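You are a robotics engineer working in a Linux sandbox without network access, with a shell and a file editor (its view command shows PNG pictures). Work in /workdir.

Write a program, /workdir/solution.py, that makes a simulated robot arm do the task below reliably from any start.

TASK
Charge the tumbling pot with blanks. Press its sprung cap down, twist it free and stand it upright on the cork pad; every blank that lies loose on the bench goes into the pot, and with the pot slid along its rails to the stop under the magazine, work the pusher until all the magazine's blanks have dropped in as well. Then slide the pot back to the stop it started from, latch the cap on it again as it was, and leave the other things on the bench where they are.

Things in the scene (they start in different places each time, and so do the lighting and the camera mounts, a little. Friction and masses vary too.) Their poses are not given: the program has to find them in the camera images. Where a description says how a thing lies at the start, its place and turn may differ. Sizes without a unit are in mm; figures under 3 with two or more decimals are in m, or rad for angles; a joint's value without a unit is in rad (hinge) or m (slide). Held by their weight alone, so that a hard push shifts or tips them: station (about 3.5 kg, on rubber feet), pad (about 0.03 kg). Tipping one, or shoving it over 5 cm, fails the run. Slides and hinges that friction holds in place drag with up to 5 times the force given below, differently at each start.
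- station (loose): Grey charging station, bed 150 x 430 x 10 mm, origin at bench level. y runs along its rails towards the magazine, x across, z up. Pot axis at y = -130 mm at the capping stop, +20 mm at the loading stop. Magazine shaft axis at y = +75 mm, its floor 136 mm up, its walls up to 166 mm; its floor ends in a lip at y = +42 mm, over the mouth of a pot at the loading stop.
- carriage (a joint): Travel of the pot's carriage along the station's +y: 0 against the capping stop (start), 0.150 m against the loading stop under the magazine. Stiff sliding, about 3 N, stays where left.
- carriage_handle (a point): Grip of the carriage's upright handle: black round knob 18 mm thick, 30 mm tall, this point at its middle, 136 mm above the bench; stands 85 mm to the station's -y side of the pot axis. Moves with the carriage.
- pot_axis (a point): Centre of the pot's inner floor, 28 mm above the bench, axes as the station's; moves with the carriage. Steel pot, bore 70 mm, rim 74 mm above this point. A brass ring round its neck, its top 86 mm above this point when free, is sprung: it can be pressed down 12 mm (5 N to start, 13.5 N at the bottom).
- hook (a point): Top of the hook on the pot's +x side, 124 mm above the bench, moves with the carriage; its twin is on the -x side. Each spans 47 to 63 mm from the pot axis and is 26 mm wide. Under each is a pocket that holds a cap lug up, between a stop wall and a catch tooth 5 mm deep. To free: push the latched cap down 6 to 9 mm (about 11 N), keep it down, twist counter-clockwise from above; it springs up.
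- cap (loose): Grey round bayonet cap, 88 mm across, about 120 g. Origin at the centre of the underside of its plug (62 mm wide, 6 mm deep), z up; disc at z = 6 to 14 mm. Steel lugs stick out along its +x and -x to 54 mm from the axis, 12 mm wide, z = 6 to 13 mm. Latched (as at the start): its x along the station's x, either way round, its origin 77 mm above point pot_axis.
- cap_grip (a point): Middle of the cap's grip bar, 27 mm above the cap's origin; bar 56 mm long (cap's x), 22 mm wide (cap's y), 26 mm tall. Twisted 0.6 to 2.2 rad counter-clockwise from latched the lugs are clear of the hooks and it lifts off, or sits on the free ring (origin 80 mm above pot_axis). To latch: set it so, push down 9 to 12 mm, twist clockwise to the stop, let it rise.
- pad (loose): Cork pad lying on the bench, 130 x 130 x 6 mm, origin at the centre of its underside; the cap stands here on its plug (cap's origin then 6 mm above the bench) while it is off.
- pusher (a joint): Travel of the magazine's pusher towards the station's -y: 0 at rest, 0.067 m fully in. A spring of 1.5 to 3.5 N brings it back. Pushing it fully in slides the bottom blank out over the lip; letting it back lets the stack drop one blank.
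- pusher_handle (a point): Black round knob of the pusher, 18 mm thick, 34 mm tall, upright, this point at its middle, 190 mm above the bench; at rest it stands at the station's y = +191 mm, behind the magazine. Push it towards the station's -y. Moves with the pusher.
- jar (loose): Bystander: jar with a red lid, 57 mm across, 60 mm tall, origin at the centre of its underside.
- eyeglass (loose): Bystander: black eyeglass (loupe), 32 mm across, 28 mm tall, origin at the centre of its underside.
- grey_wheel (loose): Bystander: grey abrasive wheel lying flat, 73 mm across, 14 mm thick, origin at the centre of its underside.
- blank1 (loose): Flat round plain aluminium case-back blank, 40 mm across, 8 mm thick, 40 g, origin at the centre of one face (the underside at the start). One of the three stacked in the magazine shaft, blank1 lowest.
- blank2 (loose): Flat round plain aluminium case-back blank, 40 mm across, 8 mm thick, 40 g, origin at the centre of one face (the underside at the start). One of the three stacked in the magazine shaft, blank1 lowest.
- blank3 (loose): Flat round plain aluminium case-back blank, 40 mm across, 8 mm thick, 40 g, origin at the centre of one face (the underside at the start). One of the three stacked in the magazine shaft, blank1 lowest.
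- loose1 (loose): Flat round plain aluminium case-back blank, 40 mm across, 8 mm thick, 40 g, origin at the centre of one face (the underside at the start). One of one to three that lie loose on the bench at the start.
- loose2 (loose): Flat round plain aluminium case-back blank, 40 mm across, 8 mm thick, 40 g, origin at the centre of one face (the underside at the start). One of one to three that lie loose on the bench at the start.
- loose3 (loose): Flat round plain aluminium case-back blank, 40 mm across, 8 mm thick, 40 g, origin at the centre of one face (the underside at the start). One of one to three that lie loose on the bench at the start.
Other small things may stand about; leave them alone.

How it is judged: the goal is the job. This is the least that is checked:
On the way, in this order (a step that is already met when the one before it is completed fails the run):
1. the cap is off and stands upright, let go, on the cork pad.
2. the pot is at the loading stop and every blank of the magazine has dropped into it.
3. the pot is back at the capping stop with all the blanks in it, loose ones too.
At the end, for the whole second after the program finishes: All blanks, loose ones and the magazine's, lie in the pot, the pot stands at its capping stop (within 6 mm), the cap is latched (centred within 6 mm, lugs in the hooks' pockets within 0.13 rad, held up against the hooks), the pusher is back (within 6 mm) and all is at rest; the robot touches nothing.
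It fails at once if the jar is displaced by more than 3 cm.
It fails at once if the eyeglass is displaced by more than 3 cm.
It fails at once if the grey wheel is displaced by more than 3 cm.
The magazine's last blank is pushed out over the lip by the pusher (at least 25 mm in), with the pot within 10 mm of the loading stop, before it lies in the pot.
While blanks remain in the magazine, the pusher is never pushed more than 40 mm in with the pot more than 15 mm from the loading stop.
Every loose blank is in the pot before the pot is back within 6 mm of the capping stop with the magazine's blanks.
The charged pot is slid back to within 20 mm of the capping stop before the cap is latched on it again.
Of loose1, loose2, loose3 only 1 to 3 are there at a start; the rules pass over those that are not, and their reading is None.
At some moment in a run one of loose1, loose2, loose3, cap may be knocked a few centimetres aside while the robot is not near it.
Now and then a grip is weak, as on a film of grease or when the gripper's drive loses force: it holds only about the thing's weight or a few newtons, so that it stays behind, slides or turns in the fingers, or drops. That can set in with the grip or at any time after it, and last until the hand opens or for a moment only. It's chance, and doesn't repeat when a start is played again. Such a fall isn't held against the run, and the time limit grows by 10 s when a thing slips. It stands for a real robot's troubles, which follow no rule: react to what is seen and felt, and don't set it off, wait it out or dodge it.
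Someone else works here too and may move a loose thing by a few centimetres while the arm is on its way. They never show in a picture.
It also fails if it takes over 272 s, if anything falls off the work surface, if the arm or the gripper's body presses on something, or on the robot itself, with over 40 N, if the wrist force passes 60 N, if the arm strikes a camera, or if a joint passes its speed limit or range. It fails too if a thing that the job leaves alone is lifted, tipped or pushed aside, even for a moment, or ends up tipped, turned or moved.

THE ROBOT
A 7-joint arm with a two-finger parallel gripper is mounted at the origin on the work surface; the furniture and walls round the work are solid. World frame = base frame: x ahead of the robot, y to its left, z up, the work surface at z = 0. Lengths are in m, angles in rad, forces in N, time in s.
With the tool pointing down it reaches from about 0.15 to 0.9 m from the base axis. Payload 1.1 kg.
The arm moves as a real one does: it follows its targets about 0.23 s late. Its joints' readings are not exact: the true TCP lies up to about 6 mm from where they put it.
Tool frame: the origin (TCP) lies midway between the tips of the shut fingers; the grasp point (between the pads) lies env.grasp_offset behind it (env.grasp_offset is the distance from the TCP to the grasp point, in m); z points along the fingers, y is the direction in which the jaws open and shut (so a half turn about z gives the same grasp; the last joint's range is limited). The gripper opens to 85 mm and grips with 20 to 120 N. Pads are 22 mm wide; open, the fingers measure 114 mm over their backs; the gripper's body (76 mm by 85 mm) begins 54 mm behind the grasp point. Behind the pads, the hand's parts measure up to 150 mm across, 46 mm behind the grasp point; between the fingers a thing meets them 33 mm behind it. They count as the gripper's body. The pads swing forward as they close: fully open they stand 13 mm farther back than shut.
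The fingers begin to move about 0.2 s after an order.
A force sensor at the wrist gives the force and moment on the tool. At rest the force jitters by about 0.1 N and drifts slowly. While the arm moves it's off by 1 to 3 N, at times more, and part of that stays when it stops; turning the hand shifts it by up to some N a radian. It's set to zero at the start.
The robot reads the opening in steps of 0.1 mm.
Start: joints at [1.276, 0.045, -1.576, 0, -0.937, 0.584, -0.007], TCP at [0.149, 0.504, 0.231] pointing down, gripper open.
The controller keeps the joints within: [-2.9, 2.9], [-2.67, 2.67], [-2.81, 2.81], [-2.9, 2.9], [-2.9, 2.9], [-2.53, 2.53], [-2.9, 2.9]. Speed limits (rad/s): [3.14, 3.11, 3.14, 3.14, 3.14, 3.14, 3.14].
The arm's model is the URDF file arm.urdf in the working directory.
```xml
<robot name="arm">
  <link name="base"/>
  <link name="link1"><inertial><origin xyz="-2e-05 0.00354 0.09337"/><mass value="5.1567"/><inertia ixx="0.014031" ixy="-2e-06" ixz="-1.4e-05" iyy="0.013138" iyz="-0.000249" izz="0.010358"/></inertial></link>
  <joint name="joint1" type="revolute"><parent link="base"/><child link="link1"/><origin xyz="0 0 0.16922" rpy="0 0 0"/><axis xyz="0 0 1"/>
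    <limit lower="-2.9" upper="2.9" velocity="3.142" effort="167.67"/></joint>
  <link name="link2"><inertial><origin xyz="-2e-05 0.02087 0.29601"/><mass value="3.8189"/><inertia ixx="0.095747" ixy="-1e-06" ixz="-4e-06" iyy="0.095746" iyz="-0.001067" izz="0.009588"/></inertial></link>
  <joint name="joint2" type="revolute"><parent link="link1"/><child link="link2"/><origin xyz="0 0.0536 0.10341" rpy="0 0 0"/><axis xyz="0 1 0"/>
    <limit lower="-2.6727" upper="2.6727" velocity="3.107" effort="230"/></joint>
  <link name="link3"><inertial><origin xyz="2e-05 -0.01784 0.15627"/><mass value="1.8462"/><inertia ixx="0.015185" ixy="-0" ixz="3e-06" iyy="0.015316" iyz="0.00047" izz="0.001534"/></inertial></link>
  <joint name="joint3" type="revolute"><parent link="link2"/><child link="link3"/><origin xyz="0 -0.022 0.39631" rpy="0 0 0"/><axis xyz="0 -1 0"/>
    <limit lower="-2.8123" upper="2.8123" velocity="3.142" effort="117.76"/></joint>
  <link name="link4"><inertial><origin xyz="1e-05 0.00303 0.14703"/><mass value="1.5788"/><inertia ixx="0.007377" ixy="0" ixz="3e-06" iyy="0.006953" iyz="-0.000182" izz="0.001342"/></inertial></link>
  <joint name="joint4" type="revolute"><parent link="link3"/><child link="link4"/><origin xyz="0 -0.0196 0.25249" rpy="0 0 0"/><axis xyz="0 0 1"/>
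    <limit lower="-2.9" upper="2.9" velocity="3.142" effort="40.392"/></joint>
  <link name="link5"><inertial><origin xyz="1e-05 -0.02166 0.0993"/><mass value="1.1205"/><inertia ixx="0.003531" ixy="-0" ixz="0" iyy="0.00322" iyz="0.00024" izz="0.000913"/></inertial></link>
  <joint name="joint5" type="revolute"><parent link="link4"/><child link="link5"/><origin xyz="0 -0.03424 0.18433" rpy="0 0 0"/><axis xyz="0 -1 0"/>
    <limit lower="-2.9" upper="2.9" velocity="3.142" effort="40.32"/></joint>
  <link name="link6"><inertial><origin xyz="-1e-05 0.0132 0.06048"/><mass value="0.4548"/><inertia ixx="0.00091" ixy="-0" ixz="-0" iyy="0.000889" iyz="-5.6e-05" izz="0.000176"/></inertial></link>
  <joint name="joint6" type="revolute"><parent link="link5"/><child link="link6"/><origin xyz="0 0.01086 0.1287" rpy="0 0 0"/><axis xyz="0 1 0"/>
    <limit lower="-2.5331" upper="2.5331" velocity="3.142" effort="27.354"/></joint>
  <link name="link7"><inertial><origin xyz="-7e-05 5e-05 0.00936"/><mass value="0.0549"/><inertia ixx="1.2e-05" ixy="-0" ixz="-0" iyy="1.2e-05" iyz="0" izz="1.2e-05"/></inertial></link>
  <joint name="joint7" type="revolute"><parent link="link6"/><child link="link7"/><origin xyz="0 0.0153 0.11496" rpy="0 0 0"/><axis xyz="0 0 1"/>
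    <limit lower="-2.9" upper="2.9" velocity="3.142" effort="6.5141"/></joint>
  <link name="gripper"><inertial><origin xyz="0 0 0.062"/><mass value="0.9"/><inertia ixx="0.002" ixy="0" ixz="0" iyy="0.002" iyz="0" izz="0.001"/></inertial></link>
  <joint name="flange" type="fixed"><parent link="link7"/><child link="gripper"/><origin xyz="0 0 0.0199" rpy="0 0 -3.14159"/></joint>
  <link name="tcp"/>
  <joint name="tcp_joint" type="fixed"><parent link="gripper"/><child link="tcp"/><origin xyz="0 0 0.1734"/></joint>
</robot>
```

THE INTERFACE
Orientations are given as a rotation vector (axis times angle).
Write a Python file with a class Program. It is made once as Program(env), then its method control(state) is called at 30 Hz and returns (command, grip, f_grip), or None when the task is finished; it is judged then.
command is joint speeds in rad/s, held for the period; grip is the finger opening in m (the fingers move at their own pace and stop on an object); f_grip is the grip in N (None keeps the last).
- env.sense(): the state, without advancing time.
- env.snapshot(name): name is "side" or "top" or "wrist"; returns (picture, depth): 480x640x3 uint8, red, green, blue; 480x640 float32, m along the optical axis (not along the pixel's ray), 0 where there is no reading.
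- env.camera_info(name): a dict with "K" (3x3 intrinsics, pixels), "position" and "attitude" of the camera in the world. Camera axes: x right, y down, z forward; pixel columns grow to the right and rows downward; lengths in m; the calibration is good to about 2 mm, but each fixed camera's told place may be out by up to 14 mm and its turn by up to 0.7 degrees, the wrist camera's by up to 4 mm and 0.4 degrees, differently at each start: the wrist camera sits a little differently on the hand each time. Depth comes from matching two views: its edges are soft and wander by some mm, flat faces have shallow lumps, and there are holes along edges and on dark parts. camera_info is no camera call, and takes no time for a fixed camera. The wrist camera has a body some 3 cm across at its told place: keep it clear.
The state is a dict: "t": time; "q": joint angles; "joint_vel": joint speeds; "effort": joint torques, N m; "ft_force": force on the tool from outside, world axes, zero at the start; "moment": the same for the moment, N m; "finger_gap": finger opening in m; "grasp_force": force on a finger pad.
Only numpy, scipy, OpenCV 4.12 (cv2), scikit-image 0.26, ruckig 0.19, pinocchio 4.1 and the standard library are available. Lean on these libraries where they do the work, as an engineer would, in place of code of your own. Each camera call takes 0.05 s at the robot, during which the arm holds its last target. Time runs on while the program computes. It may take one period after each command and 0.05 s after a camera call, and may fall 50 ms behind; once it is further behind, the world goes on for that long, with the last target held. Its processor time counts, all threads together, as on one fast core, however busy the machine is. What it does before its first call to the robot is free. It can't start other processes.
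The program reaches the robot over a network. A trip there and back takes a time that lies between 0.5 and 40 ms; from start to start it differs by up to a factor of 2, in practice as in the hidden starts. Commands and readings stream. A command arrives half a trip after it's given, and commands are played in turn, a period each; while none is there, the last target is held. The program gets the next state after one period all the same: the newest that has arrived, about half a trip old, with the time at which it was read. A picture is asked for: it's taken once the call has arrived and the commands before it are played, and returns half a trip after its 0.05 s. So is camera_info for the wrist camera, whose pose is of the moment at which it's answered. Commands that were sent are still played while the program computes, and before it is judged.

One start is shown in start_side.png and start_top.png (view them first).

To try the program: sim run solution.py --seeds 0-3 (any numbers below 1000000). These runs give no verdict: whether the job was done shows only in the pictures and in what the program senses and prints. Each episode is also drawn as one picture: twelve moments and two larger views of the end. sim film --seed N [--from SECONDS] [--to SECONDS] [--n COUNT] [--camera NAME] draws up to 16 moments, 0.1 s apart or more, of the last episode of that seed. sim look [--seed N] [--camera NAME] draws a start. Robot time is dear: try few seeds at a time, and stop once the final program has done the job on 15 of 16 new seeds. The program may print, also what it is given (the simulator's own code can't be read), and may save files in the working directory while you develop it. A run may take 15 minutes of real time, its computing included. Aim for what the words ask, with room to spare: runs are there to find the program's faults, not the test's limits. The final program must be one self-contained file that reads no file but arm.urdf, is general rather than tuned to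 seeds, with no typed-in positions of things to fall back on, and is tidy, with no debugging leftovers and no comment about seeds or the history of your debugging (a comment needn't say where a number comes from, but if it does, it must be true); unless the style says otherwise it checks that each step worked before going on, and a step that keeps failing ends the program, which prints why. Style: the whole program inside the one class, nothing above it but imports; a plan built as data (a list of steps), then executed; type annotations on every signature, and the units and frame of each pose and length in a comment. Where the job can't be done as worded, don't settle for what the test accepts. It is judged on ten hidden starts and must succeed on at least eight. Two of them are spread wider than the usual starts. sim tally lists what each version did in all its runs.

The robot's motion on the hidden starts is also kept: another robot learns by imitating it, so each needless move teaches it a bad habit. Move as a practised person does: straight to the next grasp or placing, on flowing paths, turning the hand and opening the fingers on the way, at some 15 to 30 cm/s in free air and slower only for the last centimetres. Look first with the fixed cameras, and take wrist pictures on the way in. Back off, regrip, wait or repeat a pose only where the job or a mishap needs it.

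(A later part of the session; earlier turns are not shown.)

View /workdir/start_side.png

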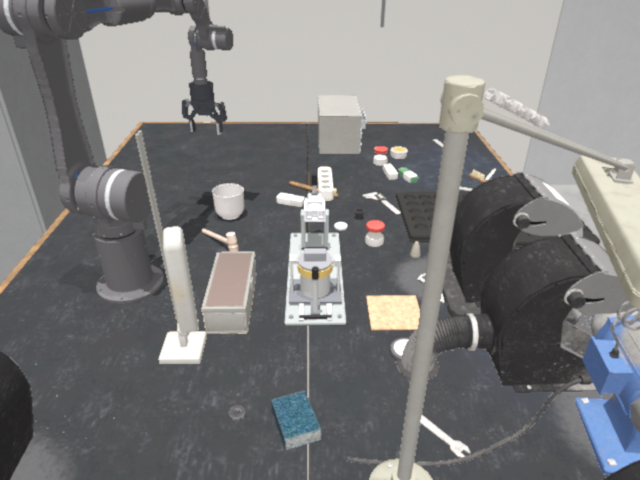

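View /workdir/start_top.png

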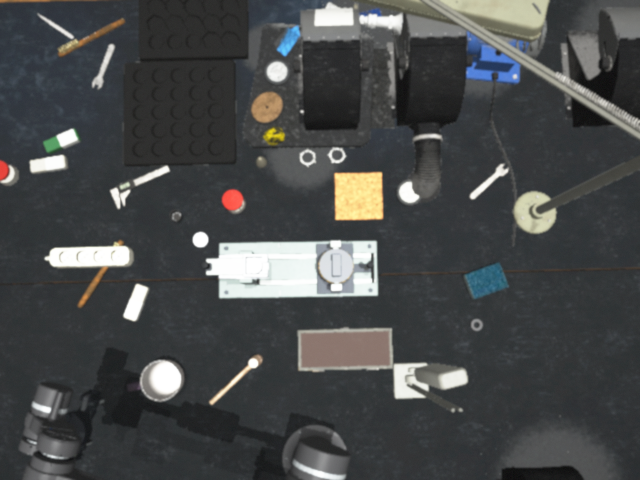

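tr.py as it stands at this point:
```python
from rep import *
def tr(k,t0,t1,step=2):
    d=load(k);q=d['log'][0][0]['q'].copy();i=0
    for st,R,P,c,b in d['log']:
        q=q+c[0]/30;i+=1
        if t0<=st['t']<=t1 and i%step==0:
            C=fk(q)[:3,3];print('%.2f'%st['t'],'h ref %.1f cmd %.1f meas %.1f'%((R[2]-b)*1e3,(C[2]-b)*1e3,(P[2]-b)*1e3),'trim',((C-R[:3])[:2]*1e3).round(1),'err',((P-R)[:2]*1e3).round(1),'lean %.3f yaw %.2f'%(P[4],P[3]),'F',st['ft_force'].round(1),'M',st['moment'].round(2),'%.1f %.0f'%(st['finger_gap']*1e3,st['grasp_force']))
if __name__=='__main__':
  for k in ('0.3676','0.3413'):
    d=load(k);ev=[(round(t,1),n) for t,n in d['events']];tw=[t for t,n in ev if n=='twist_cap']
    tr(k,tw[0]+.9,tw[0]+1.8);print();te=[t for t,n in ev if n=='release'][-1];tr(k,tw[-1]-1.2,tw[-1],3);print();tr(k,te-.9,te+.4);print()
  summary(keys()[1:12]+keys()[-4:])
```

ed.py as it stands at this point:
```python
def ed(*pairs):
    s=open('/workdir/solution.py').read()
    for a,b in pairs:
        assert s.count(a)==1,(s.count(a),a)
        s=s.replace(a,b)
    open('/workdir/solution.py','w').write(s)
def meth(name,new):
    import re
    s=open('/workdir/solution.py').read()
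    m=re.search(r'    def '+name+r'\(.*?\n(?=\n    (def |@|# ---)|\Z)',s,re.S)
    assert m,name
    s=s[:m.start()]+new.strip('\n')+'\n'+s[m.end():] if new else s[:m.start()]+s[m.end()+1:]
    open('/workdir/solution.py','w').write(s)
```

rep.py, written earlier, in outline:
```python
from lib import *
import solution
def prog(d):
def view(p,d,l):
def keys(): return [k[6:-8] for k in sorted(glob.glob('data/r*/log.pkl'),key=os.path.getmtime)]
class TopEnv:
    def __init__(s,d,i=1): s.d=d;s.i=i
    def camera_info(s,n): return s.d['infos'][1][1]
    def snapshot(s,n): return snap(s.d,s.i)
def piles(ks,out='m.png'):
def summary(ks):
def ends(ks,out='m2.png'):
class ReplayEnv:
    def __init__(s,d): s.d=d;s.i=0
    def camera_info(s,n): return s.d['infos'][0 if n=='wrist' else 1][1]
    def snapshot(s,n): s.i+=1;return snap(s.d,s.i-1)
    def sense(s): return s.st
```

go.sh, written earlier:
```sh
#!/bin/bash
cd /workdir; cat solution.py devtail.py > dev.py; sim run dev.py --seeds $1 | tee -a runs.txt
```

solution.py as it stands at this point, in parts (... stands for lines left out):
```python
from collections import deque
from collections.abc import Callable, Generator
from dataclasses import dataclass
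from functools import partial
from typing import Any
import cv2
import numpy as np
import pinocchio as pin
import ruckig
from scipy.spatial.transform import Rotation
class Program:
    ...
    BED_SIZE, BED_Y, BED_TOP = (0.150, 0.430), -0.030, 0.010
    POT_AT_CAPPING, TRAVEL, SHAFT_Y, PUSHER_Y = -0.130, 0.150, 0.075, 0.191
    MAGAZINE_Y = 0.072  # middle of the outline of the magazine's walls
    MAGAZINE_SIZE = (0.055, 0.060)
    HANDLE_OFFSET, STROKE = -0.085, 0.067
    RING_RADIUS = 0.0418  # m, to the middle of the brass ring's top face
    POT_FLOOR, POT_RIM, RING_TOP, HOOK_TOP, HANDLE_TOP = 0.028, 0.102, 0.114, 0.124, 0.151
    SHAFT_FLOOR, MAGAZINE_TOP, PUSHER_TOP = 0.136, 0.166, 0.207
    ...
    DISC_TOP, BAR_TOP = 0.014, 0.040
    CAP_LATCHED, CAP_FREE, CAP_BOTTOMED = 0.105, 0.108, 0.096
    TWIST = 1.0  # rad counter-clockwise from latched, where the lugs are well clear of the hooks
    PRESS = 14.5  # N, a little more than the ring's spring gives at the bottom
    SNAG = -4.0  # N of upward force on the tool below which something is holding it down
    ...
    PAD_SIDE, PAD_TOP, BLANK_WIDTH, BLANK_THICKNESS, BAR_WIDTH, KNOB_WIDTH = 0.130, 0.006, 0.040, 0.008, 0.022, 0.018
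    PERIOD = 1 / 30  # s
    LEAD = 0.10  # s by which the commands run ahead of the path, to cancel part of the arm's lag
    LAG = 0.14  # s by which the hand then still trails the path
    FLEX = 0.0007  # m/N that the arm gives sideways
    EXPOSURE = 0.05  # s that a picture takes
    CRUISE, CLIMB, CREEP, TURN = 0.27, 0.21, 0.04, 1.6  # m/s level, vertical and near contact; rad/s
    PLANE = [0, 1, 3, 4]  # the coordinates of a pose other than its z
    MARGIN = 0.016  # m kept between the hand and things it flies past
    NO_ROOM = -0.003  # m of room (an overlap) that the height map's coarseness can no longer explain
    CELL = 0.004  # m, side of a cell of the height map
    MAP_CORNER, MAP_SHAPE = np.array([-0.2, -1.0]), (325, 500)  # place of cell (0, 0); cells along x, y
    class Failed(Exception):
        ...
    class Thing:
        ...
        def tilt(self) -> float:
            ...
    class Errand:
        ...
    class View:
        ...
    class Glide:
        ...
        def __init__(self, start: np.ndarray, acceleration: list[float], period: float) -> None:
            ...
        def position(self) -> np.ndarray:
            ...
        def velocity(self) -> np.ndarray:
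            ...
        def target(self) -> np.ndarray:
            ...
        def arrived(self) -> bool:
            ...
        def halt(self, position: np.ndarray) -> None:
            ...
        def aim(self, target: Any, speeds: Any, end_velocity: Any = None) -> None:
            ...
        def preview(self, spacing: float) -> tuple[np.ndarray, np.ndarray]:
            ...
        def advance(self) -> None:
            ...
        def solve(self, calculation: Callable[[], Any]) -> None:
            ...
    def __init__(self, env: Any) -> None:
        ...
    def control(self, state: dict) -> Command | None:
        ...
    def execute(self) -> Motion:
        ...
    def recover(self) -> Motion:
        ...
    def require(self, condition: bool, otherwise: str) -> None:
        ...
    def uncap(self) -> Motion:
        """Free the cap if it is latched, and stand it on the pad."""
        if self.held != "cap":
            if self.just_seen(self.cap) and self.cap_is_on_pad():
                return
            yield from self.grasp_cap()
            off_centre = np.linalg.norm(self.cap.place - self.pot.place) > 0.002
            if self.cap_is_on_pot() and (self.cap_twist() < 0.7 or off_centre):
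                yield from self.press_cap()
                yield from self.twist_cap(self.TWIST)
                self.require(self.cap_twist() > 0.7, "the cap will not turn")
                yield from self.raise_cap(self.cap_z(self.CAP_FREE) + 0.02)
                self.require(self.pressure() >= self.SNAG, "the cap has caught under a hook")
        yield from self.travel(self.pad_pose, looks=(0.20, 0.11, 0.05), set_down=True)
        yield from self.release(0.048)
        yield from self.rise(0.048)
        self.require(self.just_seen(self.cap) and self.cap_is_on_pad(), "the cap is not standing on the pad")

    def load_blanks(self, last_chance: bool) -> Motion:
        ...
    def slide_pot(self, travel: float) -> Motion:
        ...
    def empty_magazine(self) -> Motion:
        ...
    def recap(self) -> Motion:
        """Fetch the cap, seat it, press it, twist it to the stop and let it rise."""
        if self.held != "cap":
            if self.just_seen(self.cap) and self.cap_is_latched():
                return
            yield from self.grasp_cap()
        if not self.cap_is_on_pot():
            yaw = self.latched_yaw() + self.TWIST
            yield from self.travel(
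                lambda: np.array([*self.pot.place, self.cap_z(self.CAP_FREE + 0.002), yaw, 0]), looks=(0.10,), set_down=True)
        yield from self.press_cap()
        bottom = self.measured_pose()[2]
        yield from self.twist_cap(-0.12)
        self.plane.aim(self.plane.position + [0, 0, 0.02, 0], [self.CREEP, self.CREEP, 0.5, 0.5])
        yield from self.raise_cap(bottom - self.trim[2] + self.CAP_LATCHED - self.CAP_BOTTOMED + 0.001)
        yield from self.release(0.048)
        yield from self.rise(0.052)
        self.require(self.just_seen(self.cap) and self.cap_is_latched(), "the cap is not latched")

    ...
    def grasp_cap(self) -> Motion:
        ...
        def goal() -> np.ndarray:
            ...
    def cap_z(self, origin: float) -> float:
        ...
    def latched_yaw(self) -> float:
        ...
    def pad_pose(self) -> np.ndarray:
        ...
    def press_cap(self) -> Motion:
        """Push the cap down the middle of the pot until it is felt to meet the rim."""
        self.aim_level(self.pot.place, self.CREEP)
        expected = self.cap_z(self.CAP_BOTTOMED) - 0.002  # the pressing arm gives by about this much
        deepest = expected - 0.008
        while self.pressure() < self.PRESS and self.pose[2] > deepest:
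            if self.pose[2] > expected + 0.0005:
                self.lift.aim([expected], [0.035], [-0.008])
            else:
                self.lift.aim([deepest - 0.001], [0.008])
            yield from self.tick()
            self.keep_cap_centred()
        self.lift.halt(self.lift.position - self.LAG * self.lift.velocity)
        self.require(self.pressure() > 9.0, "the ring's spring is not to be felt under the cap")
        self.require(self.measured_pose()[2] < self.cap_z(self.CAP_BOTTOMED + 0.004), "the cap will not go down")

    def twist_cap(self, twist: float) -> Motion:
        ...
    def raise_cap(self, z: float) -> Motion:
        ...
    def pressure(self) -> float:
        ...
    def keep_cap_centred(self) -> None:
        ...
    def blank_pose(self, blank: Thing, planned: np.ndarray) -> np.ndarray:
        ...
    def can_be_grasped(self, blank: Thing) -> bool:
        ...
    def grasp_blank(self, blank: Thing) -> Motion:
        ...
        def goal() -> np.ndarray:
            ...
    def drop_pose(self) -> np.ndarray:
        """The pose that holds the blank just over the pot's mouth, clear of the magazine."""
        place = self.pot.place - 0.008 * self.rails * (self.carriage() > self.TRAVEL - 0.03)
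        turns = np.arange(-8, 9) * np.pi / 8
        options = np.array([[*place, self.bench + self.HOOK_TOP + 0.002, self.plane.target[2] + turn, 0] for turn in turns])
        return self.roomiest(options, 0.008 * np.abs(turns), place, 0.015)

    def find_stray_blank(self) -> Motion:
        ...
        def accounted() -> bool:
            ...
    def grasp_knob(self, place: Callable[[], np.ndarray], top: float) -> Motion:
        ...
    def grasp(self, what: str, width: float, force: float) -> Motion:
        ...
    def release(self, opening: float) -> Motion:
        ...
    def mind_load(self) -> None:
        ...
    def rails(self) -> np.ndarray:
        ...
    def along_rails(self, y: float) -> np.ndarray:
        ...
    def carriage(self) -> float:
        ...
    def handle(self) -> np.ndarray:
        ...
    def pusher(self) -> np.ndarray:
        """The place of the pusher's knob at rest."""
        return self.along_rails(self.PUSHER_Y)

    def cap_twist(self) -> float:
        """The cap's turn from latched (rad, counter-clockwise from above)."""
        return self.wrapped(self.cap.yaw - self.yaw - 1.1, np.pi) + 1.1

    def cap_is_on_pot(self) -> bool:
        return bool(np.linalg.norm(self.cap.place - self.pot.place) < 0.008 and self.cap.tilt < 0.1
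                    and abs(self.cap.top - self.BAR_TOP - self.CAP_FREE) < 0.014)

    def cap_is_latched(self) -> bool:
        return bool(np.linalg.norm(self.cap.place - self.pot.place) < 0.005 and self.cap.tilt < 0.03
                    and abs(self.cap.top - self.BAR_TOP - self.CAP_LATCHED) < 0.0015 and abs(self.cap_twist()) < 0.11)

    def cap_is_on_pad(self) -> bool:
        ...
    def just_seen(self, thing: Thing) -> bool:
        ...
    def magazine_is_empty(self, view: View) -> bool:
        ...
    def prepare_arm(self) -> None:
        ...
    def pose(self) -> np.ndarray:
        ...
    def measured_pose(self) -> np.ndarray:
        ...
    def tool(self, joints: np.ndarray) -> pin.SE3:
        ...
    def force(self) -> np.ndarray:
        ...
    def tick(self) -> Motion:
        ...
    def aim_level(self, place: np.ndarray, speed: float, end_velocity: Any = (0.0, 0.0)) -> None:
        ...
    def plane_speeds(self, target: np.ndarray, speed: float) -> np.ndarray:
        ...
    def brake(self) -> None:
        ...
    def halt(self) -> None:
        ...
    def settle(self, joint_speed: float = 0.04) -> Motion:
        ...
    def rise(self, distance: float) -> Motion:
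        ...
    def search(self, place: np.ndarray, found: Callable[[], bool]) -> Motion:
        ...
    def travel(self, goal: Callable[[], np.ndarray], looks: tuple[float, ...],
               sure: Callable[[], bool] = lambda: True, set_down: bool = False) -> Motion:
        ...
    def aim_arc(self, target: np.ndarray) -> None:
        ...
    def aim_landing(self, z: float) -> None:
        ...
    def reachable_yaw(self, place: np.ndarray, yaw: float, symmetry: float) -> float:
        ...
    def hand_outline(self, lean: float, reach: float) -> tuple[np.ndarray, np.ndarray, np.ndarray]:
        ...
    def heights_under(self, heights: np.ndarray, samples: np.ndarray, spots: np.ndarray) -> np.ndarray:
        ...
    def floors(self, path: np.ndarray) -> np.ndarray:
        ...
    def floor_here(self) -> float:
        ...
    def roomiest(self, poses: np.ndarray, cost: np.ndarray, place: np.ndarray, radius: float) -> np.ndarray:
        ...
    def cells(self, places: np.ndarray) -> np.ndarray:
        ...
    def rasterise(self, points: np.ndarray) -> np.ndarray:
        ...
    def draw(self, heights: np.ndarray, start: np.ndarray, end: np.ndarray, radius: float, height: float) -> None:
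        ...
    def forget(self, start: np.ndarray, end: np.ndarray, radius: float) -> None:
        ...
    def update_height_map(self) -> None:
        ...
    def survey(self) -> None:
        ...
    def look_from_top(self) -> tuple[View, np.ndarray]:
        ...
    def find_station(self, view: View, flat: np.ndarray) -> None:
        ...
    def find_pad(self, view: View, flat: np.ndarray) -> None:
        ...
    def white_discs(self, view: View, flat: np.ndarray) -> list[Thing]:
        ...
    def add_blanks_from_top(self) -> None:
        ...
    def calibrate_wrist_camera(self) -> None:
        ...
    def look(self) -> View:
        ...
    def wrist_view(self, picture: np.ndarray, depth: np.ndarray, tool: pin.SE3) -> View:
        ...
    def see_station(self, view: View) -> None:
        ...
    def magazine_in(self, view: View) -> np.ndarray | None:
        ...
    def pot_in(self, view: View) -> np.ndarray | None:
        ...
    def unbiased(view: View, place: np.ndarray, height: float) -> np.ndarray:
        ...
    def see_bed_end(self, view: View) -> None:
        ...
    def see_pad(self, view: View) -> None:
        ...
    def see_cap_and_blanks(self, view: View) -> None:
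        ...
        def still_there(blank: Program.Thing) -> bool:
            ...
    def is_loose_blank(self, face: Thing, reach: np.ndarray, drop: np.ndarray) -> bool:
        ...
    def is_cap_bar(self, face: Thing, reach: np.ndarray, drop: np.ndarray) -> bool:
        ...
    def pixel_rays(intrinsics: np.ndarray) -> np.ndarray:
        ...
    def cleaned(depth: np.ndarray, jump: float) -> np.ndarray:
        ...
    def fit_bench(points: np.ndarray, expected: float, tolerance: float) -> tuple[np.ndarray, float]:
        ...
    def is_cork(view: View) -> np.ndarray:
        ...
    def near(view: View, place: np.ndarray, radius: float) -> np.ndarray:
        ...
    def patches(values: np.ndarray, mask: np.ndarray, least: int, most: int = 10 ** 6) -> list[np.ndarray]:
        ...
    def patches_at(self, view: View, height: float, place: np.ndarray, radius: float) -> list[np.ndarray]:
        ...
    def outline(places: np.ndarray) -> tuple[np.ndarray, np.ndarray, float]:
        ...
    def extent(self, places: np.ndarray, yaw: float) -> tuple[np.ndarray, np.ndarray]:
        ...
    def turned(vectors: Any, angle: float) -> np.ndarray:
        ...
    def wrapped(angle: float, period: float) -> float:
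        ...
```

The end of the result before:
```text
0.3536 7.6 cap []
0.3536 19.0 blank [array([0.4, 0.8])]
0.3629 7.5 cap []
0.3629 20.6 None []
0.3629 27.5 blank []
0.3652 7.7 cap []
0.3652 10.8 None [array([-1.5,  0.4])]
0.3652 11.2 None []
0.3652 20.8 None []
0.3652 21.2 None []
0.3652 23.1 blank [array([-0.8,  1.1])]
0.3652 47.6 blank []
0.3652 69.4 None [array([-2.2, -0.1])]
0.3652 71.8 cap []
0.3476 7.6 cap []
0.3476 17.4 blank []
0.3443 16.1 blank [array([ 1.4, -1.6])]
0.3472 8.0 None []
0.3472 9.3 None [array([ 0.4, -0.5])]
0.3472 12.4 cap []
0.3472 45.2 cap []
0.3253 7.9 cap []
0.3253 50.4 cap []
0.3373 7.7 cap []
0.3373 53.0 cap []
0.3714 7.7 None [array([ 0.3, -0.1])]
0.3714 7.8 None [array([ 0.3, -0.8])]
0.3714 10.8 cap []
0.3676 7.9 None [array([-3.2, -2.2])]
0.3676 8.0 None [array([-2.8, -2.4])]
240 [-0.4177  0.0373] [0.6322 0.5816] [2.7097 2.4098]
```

```bash
cd /workdir && python3 -c "
from tr import *
d=load('0.3714');print([(round(t,1),n) for t,n in d['events']]);tr('0.3714',8.4,10.8,3)
sheet(d,[5,6,7,8])
"
```

```text
[(0.0, 'STEP stand the cap on the pad'), (0.0, 'grasp_cap'), (0.0, 'search'), (4.0, 'grasp'), (4.5, 'press_cap'), (5.0, 'twist_cap'), (6.2, 'raise_cap'), (6.2, 'raise_cap'), (6.8, 'recover'), (6.8, 'release'), (7.7, 'STEP stand the cap on the pad'), (7.7, 'grasp_cap'), (7.7, 'search'), (8.5, 'grasp'), (8.9, 'press_cap'), (9.4, 'twist_cap'), (9.6, 'raise_cap'), (9.6, 'raise_cap'), (12.3, 'release'), (12.5, 'rise')]
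8.46 h ref 120.1 cmd 116.9 meas 127.6 trim [-0.  0.] err [0.3 0.4] lean -0.000 yaw 1.01 F [-0.2 -0.2 -0.3] M [-0.03  0.   -0.  ] 48.0 0
8.56 h ref 118.8 cmd 118.7 meas 123.4 trim [-0.  0.] err [0.6 0.1] lean -0.000 yaw 1.01 F [ 0.7 -0.2 -0.9] M [-0. -0. -0.] 48.0 0
8.66 h ref 118.8 cmd 118.8 meas 120.6 trim [-0.  0.] err [0.4 0. ] lean -0.000 yaw 1.01 F [ 0.   0.3 -0.7] M [-0.02  0.01 -0.  ] 48.0 0
8.76 h ref 118.8 cmd 118.8 meas 119.9 trim [-0.  0.] err [ 0.5 -0.1] lean -0.000 yaw 1.01 F [-0.1  0.2 -0.6] M [-0.01  0.01  0.01] 39.7 0
8.86 h ref 118.8 cmd 118.8 meas 120.0 trim [-0.  0.] err [ 1.7 -0.5] lean -0.001 yaw 1.01 F [-0.1  0.5  5.3] M [0.31 0.41 0.02] 24.8 3
8.96 h ref 118.4 cmd 117.1 meas 120.0 trim [ 1.1 -0.1] err [ 1.4 -0.5] lean -0.001 yaw 1.01 F [-0.7  0.2  5.5] M [0.02 0.17 0.01] 20.9 63
9.06 h ref 115.5 cmd 112.0 meas 119.9 trim [ 2.8 -0.1] err [-1.2 -0.3] lean -0.001 yaw 1.01 F [-0.4  0.3  5.6] M [-0.01  0.08  0.01] 20.9 63
9.16 h ref 112.0 cmd 108.5 meas 117.7 trim [0.5 0.2] err [-2.9 -0.2] lean -0.000 yaw 1.01 F [-1.1  0.3  7.6] M [0.05 0.11 0.05] 20.9 65
9.26 h ref 109.5 cmd 108.5 meas 114.1 trim [0.7 0.2] err [-2.4 -0.4] lean 0.000 yaw 1.01 F [-2.7  0.7  9.8] M [ 0.05  0.16 -0.01] 20.9 67
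9.36 h ref 109.7 cmd 109.7 meas 112.1 trim [1.  0.4] err [-1.4 -0.7] lean 0.000 yaw 1.01 F [-7.4  2.5 32. ] M [0.28 0.93 0.01] 21.2 66
9.46 h ref 109.7 cmd 110.1 meas 112.1 trim [0.9 0.5] err [-0.8 -0.9] lean 0.000 yaw 1.01 F [-6.2  1.7 26.4] M [0.17 0.8  0.  ] 21.3 55
9.56 h ref 109.7 cmd 110.6 meas 112.1 trim [0.9 0.6] err [-0.5 -1. ] lean 0.000 yaw 1.01 F [-5.2  1.  24.4] M [ 0.14  0.69 -0.07] 21.3 54
9.66 h ref 111.8 cmd 116.2 meas 112.1 trim [0.6 0.6] err [-0.4 -1. ] lean -0.000 yaw 1.01 F [-4.5  1.2 21.8] M [ 0.08  0.56 -0.1 ] 21.3 53
9.76 h ref 115.8 cmd 120.4 meas 112.2 trim [0.5 0.6] err [-0.2 -1.1] lean -0.000 yaw 1.01 F [-3.2  0.8 14.1] M [ 0.05  0.41 -0.04] 21.3 49
9.86 h ref 119.8 cmd 124.4 meas 112.8 trim [0.3 0.6] err [ 0.4 -1.2] lean -0.000 yaw 1.01 F [-2.7  0.5 10.2] M [ 0.07  0.35 -0.  ] 21.3 47
9.96 h ref 123.8 cmd 128.4 meas 115.2 trim [0.1 0.7] err [ 0.4 -1.3] lean -0.000 yaw 1.01 F [-1.7 -0.   8.3] M [-0.01  0.11 -0.01] 21.3 46
10.06 h ref 127.8 cmd 132.4 meas 118.7 trim [0.  0.7] err [ 0.4 -1.3] lean -0.000 yaw 1.01 F [-0.9  0.7  5.8] M [-0.04 -0.   -0.02] 21.3 49
10.16 h ref 131.8 cmd 136.8 meas 122.4 trim [-0.1  0.7] err [ 0.4 -1.2] lean -0.000 yaw 1.01 F [ 0.2 -0.5  3.2] M [-0.11 -0.15 -0.03] 21.2 54
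10.26 h ref 138.2 cmd 147.6 meas 126.3 trim [-0.   0.6] err [-0.9 -0.8] lean 0.000 yaw 1.01 F [ 0.2 -1.3 -1.6] M [-0.    0.01 -0.01] 21.0 54
10.36 h ref 148.2 cmd 158.5 meas 132.2 trim [2.8 1.8] err [-2.8 -0.4] lean 0.001 yaw 1.01 F [-0.8 -0.8 -2.8] M [-0.01  0.03 -0.  ] 21.0 54
10.46 h ref 156.0 cmd 161.0 meas 142.3 trim [10.3  5.1] err [-7.6 -3. ] lean 0.001 yaw 1.02 F [-2.2 -1.  -2.1] M [-0.03  0.04  0.01] 21.0 54
10.56 h ref 157.3 cmd 156.6 meas 153.0 trim [18.3  8.9] err [-16.4  -8. ] lean -0.001 yaw 1.02 F [-1.1  0.4 -1.8] M [-0.05  0.09 -0.  ] 21.0 54
10.66 h ref 156.1 cmd 155.9 meas 160.3 trim [23.8 11.4] err [-26.5 -13.1] lean -0.002 yaw 1.02 F [-1.1 -0.7 -1.9] M [-0.04  0.04  0.01] 21.0 54
10.76 h ref 156.4 cmd 156.7 meas 160.7 trim [24.4 11.8] err [-34.  -15.9] lean -0.001 yaw 1.02 F [-0.6  0.2 -3.7] M [-0.01  0.05  0.01] 21.0 54
```

```bash
cd /workdir && cat > e11.py <<'E'
from ed import *
ed(('''        return bool(np.linalg.norm(self.cap.place - self.pot.place) < 0.008 and self.cap.tilt < 0.1
                    and abs(self.cap.top - self.BAR_TOP - self.CAP_FREE) < 0.014)
''','''        return bool(self.cap_offset() < 0.012 and self.cap.tilt < 0.1
                    and abs(self.cap.top - self.BAR_TOP - self.CAP_FREE) < 0.014)

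    def cap_is_down(self) -> bool:
        return bool(self.cap.top - self.BAR_TOP < self.CAP_BOTTOMED + 0.004)
'''),
('''        return bool(np.linalg.norm(self.cap.place - self.pot.place) < 0.005 and self.cap.tilt < 0.03
''','''        return bool(self.cap_offset() < 0.005 and self.cap.tilt < 0.03
'''),
('''    def cap_is_on_pot(self)''','''    def cap_offset(self) -> float:
        """The cap's distance from the pot's axis (m)."""
        return float(np.linalg.norm(self.cap.place - self.pot.place))

    def cap_is_on_pot(self)'''),
('''            off_centre = np.linalg.norm(self.cap.place - self.pot.place) > 0.002
            if self.cap_is_on_pot() and (self.cap_twist() < 0.7 or off_centre):
                yield from self.press_cap()
''','''            if self.cap_is_on_pot() and (self.cap_twist() < 0.7 or self.cap_offset() > 0.002):
                yield from self.press_cap()
                self.require(self.cap_is_down(), "the cap will not go down")
'''),
('''        yield from self.press_cap()
        bottom = ''','''        yield from self.press_cap()
        if not self.cap_is_down() and self.fill > 0.06:  # grind down the blank that holds it up
            yield from self.twist_cap(self.TWIST + 0.5)
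            yield from self.twist_cap(self.TWIST - 0.3)
            yield from self.press_cap()
        self.require(self.cap_is_down(), "the cap will not go down")
        bottom = '''),
('''        self.require(self.measured_pose()[2] < self.cap_z(self.CAP_BOTTOMED + 0.004), "the cap will not go down")
''',''),
('''        """Push the cap down the middle of the pot until it is felt to meet the rim."""
        self.aim_level(self.pot.place, self.CREEP)
''','''        """Push the cap down the middle of the pot until it is felt to stop."""
        self.aim_level(self.pot.place, self.CREEP)
        while np.linalg.norm(self.pose[:2] - self.pot.place) > 0.003:
            yield from self.tick()
'''),
('''        """The pose that holds the blank just over the pot's mouth, clear of the magazine."""
        place = self.pot.place - 0.008 * self.rails * (self.carriage() > self.TRAVEL - 0.03)
''','''        """The pose that holds the blank just over the pot's mouth.

        It goes in on the magazine's side, leaving the other for the magazine's blanks, unless the magazine is in the way.
        """
        place = self.pot.place + 0.008 * self.rails * np.sign(self.TRAVEL - 0.03 - self.carriage())
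'''))
E
python3 e11.py; ./go.sh 121,3,4,126 2>&1 | grep -v picture; python3 -c "
from rep import *
piles(keys()[-4:]);summary(keys()[-4:])
"
```

View /workdir/m.png

```text
seed 121: ran (56.57 s)
  peaks (forces smoothed over 0.04 s; joint_speed as a share of its limit): {'wrist_N': 21.73, 'joint_speed': 0.42}; upsets: ['pad was moved 15 mm at 8.0 s']
  printed:
    key 0.3253_0.0057
    mount [ 0.0746  0.0073 -0.1393] blanks 3
    Done: the pot is charged and capped.
seed 3: ran (57.34 s, 0.07 s of it while the program computed)
  peaks (forces smoothed over 0.04 s; joint_speed as a share of its limit): {'wrist_N': 31.8, 'joint_speed': 0.46}; upsets: ['pad was moved 25 mm at 3.5 s', 'cap knocked at 33.3 s']
  printed:
    key 0.3714_-0.0146
    mount [ 0.0768  0.0096 -0.1393] blanks 3
    Done: the pot is charged and capped.
seed 4: ran (57.66 s)
  peaks (forces smoothed over 0.04 s; joint_speed as a share of its limit): {'wrist_N': 26.13, 'joint_speed': 0.57}
  printed:
    key 0.3676_-0.0063
    mount [ 0.0762  0.0097 -0.1435] blanks 3
    Done: the pot is charged and capped.
seed 126: ran (59.19 s, 0.05 s of it while the program computed)
  peaks (forces smoothed over 0.04 s; joint_speed as a share of its limit): {'wrist_N': 33.75, 'joint_speed': 0.43}; upsets: ['pad was moved 18 mm at 7.6 s', 'loose1 knocked at 23.2 s']
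  printed:
    key 0.3769_-0.0061
    mount [ 0.0781  0.0112 -0.1417] blanks 3
    At 12.2 s, trying to put the loose blanks into the pot: the blank has slipped from the fingers.
    Done: the pot is charged and capped.
4 run
0.3676_-0.0063 t 56.1 off [0.4 0.4] top 144.8 tilt 0.003 twist -0.050 car 0.4 fill 41 station moved [ 0.1 -1.8] ['0.7s h111.1', '0.9s h113.0']
0.3714_-0.0146 t 55.8 off [ 1.1 -1.8] top 145.4 tilt 0.005 twist 0.013 car 1.1 fill 40 station moved [-0.3 -1.6] ['0.6s h111.7', '0.6s h114.5']
0.3253_0.0057 t 55.0 off [-0.2 -0.7] top 145.1 tilt 0.008 twist -0.031 car 1.5 fill 39 station moved [ 0.4 -0.3] ['0.7s h111.6', '0.8s h112.8']
0.3769_-0.0061 t 57.6 off [-0.4  0.2] top 145.5 tilt 0.004 twist -0.068 car 1.3 fill 41 station moved [-0.  -1.6] ['0.6s h112.0', '0.7s h113.0']
```

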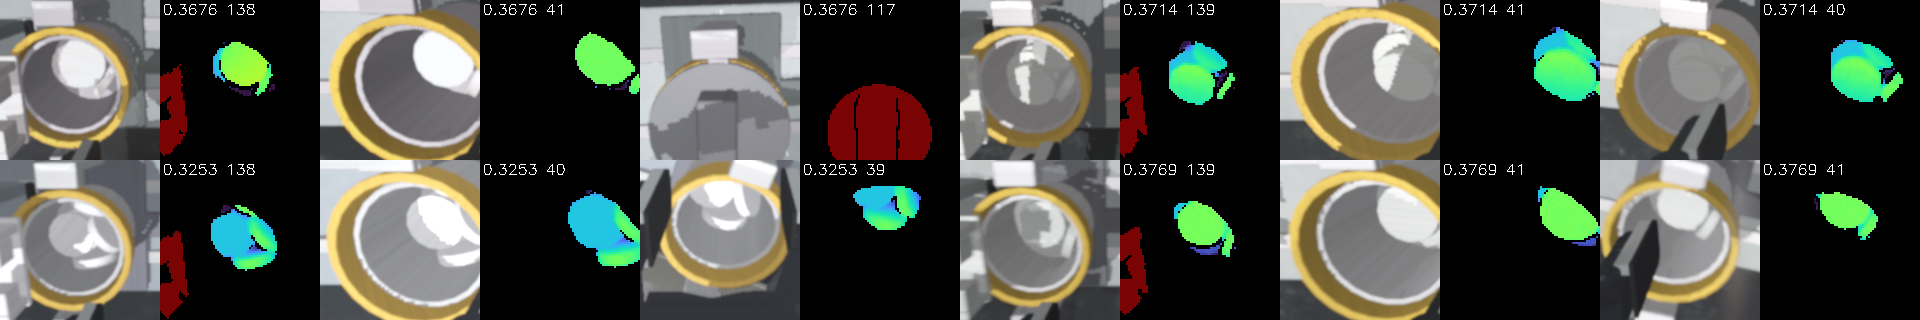

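```bash
cd /workdir && cat > e12.py <<'E'
from ed import *
ed(('''        if not self.cap_is_down() and self.fill > 0.06:  # grind down the blank that holds it up
            yield from self.twist_cap(self.TWIST + 0.5)
            yield from self.twist_cap(self.TWIST - 0.3)
            yield from self.press_cap()
        self.require(self.cap_is_down(), "the cap will not go down")
''',''),
('''                self.require(self.cap_is_down(), "the cap will not go down")
''',''),
('''
    def cap_is_down(self) -> bool:
        return bool(self.cap.top - self.BAR_TOP < self.CAP_BOTTOMED + 0.004)
''',''),
('''is not to be felt under the cap")
''','''is not to be felt under the cap")
        self.require(self.measured_pose()[2] < self.cap_z(self.CAP_BOTTOMED + 0.004), "the cap will not go down")
'''))
E
python3 e12.py; python3 -c "
from tr import *
for k in ('0.3714','0.3769'):
    d=load(k);F=np.array([np.linalg.norm(l[0]['ft_force']) for l in d['log']]);t=d['log'][F.argmax()][0]['t'];print(k,t,[(round(a,1),n) for a,n in d['events'] if abs(a-t)<3]);tr(k,t-.9,t+.4);looks(d,t-7,t+3);print([round(l['hang'],4) for l in d['looks'] if l['held']=='cap'])
plot(load('0.3769'))
"
```

View /workdir/m.png

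```text
0.3714 5.5583 [(4.1, 'grasp'), (4.5, 'press_cap'), (5.1, 'twist_cap'), (6.3, 'raise_cap')]
4.69 h ref 113.9 cmd 110.4 meas 120.0 trim [-0.4 -0.1] err [0.9 0.2] lean -0.002 yaw 0.02 F [-1.4  0.4  6. ] M [ 0.12  0.25 -0.02] 21.6 28
4.76 h ref 111.6 cmd 108.1 meas 118.5 trim [-0.5 -0.1] err [1.1 0.2] lean -0.003 yaw 0.02 F [-1.2  1.5  6.1] M [ 0.28  0.16 -0.01] 21.9 9
4.83 h ref 109.8 cmd 108.2 meas 116.5 trim [-0.7 -0.1] err [1.3 0.1] lean -0.003 yaw 0.02 F [-1.1  2.1  7.8] M [ 0.38  0.15 -0.01] 21.9 8
4.89 h ref 109.1 cmd 108.5 meas 114.5 trim [-0.9 -0.1] err [1.4 0.1] lean -0.003 yaw 0.02 F [-0.8  2.5  8.8] M [ 0.43  0.15 -0.  ] 21.9 8
4.96 h ref 108.6 cmd 107.8 meas 113.0 trim [-1.1 -0.1] err [1.4 0.1] lean -0.004 yaw 0.02 F [-0.9  1.8  9.7] M [0.44 0.13 0.  ] 21.9 8
5.03 h ref 108.1 cmd 107.3 meas 112.2 trim [-1.3 -0.1] err [1.4 0. ] lean -0.004 yaw 0.02 F [-0.4  2.  10.1] M [ 0.51  0.13 -0.  ] 22.0 8
5.09 h ref 107.6 cmd 106.8 meas 111.7 trim [-1.5 -0.1] err [ 1.4 -0. ] lean -0.004 yaw 0.02 F [-0.8  2.3 14.5] M [ 0.57  0.17 -0.01] 22.0 10
5.16 h ref 108.7 cmd 108.7 meas 111.7 trim [-1.7 -0.1] err [ 1.5 -0.1] lean -0.005 yaw 0.02 F [-0.9  2.9 16.5] M [ 0.75  0.22 -0.01] 22.0 11
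5.22 h ref 108.7 cmd 108.8 meas 111.7 trim [-1.9 -0.1] err [ 1.8 -0.2] lean -0.006 yaw 0.02 F [-1.1  3.5 18. ] M [ 0.82  0.2  -0.01] 22.0 12
5.29 h ref 108.7 cmd 108.9 meas 111.7 trim [-2.2 -0.1] err [ 1.8 -0.2] lean -0.006 yaw 0.02 F [-0.3  3.6 17.3] M [ 0.8   0.14 -0.04] 22.0 12
5.36 h ref 108.7 cmd 109.0 meas 111.7 trim [-2.4 -0. ] err [ 2.  -0.3] lean -0.006 yaw 0.04 F [ 0.5  3.3 17.2] M [ 0.73  0.03 -0.06] 22.3 11
5.42 h ref 108.7 cmd 109.1 meas 111.6 trim [-2.7  0. ] err [ 2.  -0.3] lean -0.006 yaw 0.07 F [ 0.1  3.8 19. ] M [ 0.82 -0.01 -0.08] 23.1 12
5.49 h ref 108.7 cmd 109.2 meas 111.6 trim [-3.   0.1] err [ 1.9 -0.4] lean -0.006 yaw 0.12 F [ 0.7  3.3 18.8] M [ 0.81 -0.02 -0.08] 24.2 12
5.56 h ref 108.7 cmd 109.4 meas 111.6 trim [-3.2  0.1] err [ 1.8 -0.4] lean -0.006 yaw 0.19 F [-1.4  3.9 33.1] M [ 0.76  0.34 -0.33] 24.4 36
5.62 h ref 108.7 cmd 109.7 meas 111.7 trim [-3.5  0.2] err [ 2.  -0.8] lean -0.006 yaw 0.27 F [ 0.2 -0.2 22.6] M [ 0.24  0.12 -0.18] 23.1 57
5.69 h ref 108.7 cmd 109.9 meas 111.8 trim [-3.8  0.4] err [ 2. -1.] lean -0.006 yaw 0.35 F [-0.3  0.2 22.5] M [ 0.2   0.12 -0.2 ] 23.1 57
5.76 h ref 108.7 cmd 110.0 meas 111.8 trim [-4.   0.5] err [ 1.8 -1. ] lean -0.006 yaw 0.44 F [ 0.7 -0.1 21.3] M [ 0.22  0.07 -0.19] 23.1 57
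5.83 h ref 108.7 cmd 110.2 meas 111.8 trim [-4.3  0.6] err [ 1.6 -0.9] lean -0.005 yaw 0.54 F [ 1.2 -0.1 19. ] M [ 0.24  0.07 -0.16] 23.1 57
5.89 h ref 108.7 cmd 110.3 meas 111.8 trim [-4.4  0.8] err [ 1.3 -0.8] lean -0.005 yaw 0.63 F [-0.2  1.4 18.8] M [ 0.26  0.07 -0.15] 23.1 57
5.96 h ref 108.7 cmd 110.4 meas 111.8 trim [-4.6  0.9] err [ 1.  -0.7] lean -0.004 yaw 0.72 F [ 1.3  0.1 17.9] M [ 0.26  0.08 -0.16] 23.1 57
  1.4 #2 None [0.259 0.297 0.233] fill 0.000 bench -0.0050 yaw 0.0271 car 0.0005 nb 3 cpu 0.036
  2.4 #3 None [0.363 0.09  0.231] fill 0.000 bench -0.0049 yaw 0.0271 car 0.0005 nb 3 cpu 0.055 mag[0.478  0.0531] pad[ 0.685  -0.0612]
  3.1 #4 None [ 0.439 -0.07   0.231] fill 0.000 bench -0.0050 yaw 0.0196 car -0.0015 nb 3 cpu 0.051 mag[0.4783 0.0553] pot[ 0.4823 -0.1487] cap[ 0.482  -0.1485]h0.1454 y0.00 t0.00 pad[ 0.685  -0.0612]
  3.5 #5 None [ 0.474 -0.144  0.181] fill 0.000 bench -0.0052 yaw 0.0196 car 0.0012 nb 3 cpu 0.050 pot[ 0.482  -0.1489] cap[ 0.4818 -0.1484]h0.1454 y0.02 t0.00 pad[ 0.6746 -0.039 ] b0[ 0.5727 -0.3908]h0.0080
  7.6 #6 cap [ 0.523 -0.126  0.156] fill 0.000 bench -0.0057 yaw 0.0196 car 0.0012 nb 3 cpu 0.048 pad[ 0.6746 -0.039 ]
  8.1 #7 cap [ 0.631 -0.065  0.145] fill 0.000 bench -0.0059 yaw 0.0196 car 0.0012 nb 3 cpu 0.048 pad[ 0.6748 -0.0374]
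  8.5 #8 cap [ 0.674 -0.038  0.085] fill 0.000 bench -0.0065 yaw 0.0196 car 0.0012 nb 3 cpu 0.050 pad[ 0.6748 -0.0368]
[0.002, 0.002, 0.002, 0.0027]
0.3769 48.7083 [(46.6, 'grasp'), (48.6, 'release'), (48.9, 'rise'), (49.3, 'STEP latch the cap on the pot'), (49.3, 'grasp_cap'), (49.3, 'search'), (51.6, 'grasp')]
47.81 h ref 127.0 cmd 126.8 meas 127.9 trim [  1.6 -16.8] err [-2.8 31.3] lean -0.004 yaw 0.14 F [-1.6 12.7 15.5] M [ 2.27  0.19 -0.02] 16.6 37
47.88 h ref 127.0 cmd 126.5 meas 127.9 trim [  1.6 -16.5] err [-2.4 31.2] lean -0.005 yaw 0.14 F [-1.3 12.3 14.4] M [ 2.3   0.1  -0.02] 16.6 37
47.94 h ref 127.0 cmd 126.2 meas 127.9 trim [  1.6 -13.9] err [-2.1 30.2] lean -0.005 yaw 0.14 F [ 0.4 13.6 15.8] M [ 2.3   0.02 -0.02] 16.6 37
48.01 h ref 127.0 cmd 126.1 meas 127.8 trim [ 1.6 -9. ] err [-1.7 26.8] lean -0.006 yaw 0.14 F [ 0.1 14.2 18.5] M [ 2.25 -0.04 -0.02] 16.6 37
48.08 h ref 127.0 cmd 125.9 meas 127.8 trim [ 1.4 -4.8] err [-1.4 20.9] lean -0.007 yaw 0.14 F [-1.3 13.4 19.9] M [ 2.15 -0.02  0.  ] 16.6 38
48.14 h ref 127.0 cmd 125.9 meas 127.7 trim [ 0.1 -3. ] err [-0.9 15. ] lean -0.007 yaw 0.14 F [-1.3 10.2 20.4] M [1.97 0.14 0.02] 16.6 38
48.21 h ref 127.0 cmd 125.9 meas 127.7 trim [ 0.2 -3.8] err [-0.4 11.4] lean -0.006 yaw 0.14 F [-2.  10.2 21.6] M [1.94 0.32 0.03] 16.6 38
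48.27 h ref 127.0 cmd 125.9 meas 127.7 trim [ 0.2 -5. ] err [-0.3 10.8] lean -0.005 yaw 0.14 F [-2.3 11.2 22.4] M [ 2.    0.36 -0.01] 16.6 38
48.34 h ref 127.0 cmd 125.9 meas 127.7 trim [ 0.2 -4.9] err [-0.3 11.4] lean -0.005 yaw 0.14 F [-2.3 12.2 22.2] M [ 2.1   0.35 -0.04] 16.6 38
48.41 h ref 127.0 cmd 125.9 meas 127.7 trim [ 0.2 -4.9] err [-0.2 11.7] lean -0.005 yaw 0.14 F [-1.9 11.8 21.7] M [ 2.11  0.34 -0.03] 16.6 38
48.48 h ref 127.0 cmd 125.9 meas 127.7 trim [ 0.2 -4.2] err [-0.1 11.7] lean -0.005 yaw 0.14 F [-2.1 11.6 21.8] M [ 2.11  0.32 -0.05] 16.6 38
48.54 h ref 127.0 cmd 125.9 meas 127.7 trim [ 0.2 -1.4] err [-0.  10.3] lean -0.005 yaw 0.14 F [-2.1 11.7 21.2] M [ 2.09  0.27 -0.04] 16.6 38
48.61 h ref 127.0 cmd 125.9 meas 127.6 trim [-0.3  0.6] err [-0.   8.1] lean -0.005 yaw 0.14 F [-0.5 21.9 23.1] M [ 3.86  0.12 -0.05] 16.6 38
48.67 h ref 127.0 cmd 126.0 meas 127.6 trim [-0.3  3.6] err [0.  6.4] lean -0.004 yaw 0.14 F [-2.6 21.9 25.6] M [ 3.76  0.46 -0.04] 16.6 39
48.74 h ref 127.0 cmd 126.2 meas 127.6 trim [-0.2  4.6] err [0.1 3.3] lean -0.003 yaw 0.14 F [-4.  20.4 25.8] M [ 3.54  0.67 -0.05] 16.6 39
48.81 h ref 127.0 cmd 126.3 meas 127.6 trim [-0.2  3. ] err [0.1 0.6] lean -0.003 yaw 0.14 F [-4.4 19.6 25.7] M [ 3.38  0.71 -0.06] 16.6 39
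48.88 h ref 127.0 cmd 126.8 meas 127.2 trim [-0.2  0.5] err [ 0.5 -1.8] lean -0.004 yaw 0.14 F [-0.1  0.2  1. ] M [-0.01 -0.04 -0.01] 23.8 0
48.94 h ref 128.1 cmd 130.7 meas 126.8 trim [-0.1  0. ] err [ 0.3 -3. ] lean -0.003 yaw 0.14 F [-0.9 -0.4  0.3] M [-0.01  0.04 -0.01] 33.7 0
49.01 h ref 131.8 cmd 140.0 meas 126.6 trim [-0.1  0. ] err [ 0.2 -2.1] lean -0.002 yaw 0.14 F [-0.3 -0.6 -0. ] M [-0.01  0.01 -0.01] 43.1 0
49.08 h ref 139.3 cmd 152.2 meas 126.6 trim [-0.1  0. ] err [ 0.5 -1.5] lean -0.002 yaw 0.14 F [-0.4  0.1  0.1] M [0.   0.01 0.  ] 43.9 0
 41.9 #31 knob [0.452 0.235 0.179] fill 0.025 bench -0.0054 yaw 0.1399 car 0.1513 nb 0 cpu 0.038 mag[0.4644 0.116 ] pot[0.4728 0.0654] pad[0.6585 0.1138]
 44.0 #32 knob [0.452 0.235 0.179] fill 0.025 bench -0.0054 yaw 0.1399 car 0.1517 nb 0 cpu 0.032 mag[0.4646 0.1157] pot[0.4725 0.0655] pad[0.6584 0.1137]
 46.0 #34 None [ 0.484 -0.001  0.205] fill 0.041 bench -0.0055 yaw 0.1399 car 0.1490 nb 0 cpu 0.052 mag[0.4667 0.1184] pot[0.4747 0.0655] pad[0.6585 0.1133]
 49.3 #35 None [ 0.507 -0.169  0.137] fill 0.041 bench -0.0057 yaw 0.1399 car 0.0014 nb 0 cpu 0.049 pot[ 0.4951 -0.0842] pad[0.659  0.1119]
 50.0 #36 None [ 0.548 -0.098  0.169] fill 0.041 bench -0.0056 yaw 0.1399 car 0.0016 nb 0 cpu 0.046 pot[ 0.4952 -0.0842] pad[0.6586 0.1131]
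 50.7 #37 None [0.625 0.043 0.151] fill 0.041 bench -0.0056 yaw 0.1399 car 0.0016 nb 0 cpu 0.056 cap[0.6612 0.1119]h0.0461 y1.09 t0.00 pad[0.6593 0.1134]
 51.1 #38 None [0.657 0.107 0.085] fill 0.041 bench -0.0055 yaw 0.1399 car 0.0016 nb 0 cpu 0.050 cap[0.6605 0.1121]h0.0460 y1.10 t0.01 pad[0.6593 0.1135]
[0.0017, 0.0017, 0.0017, 0.0019]
```

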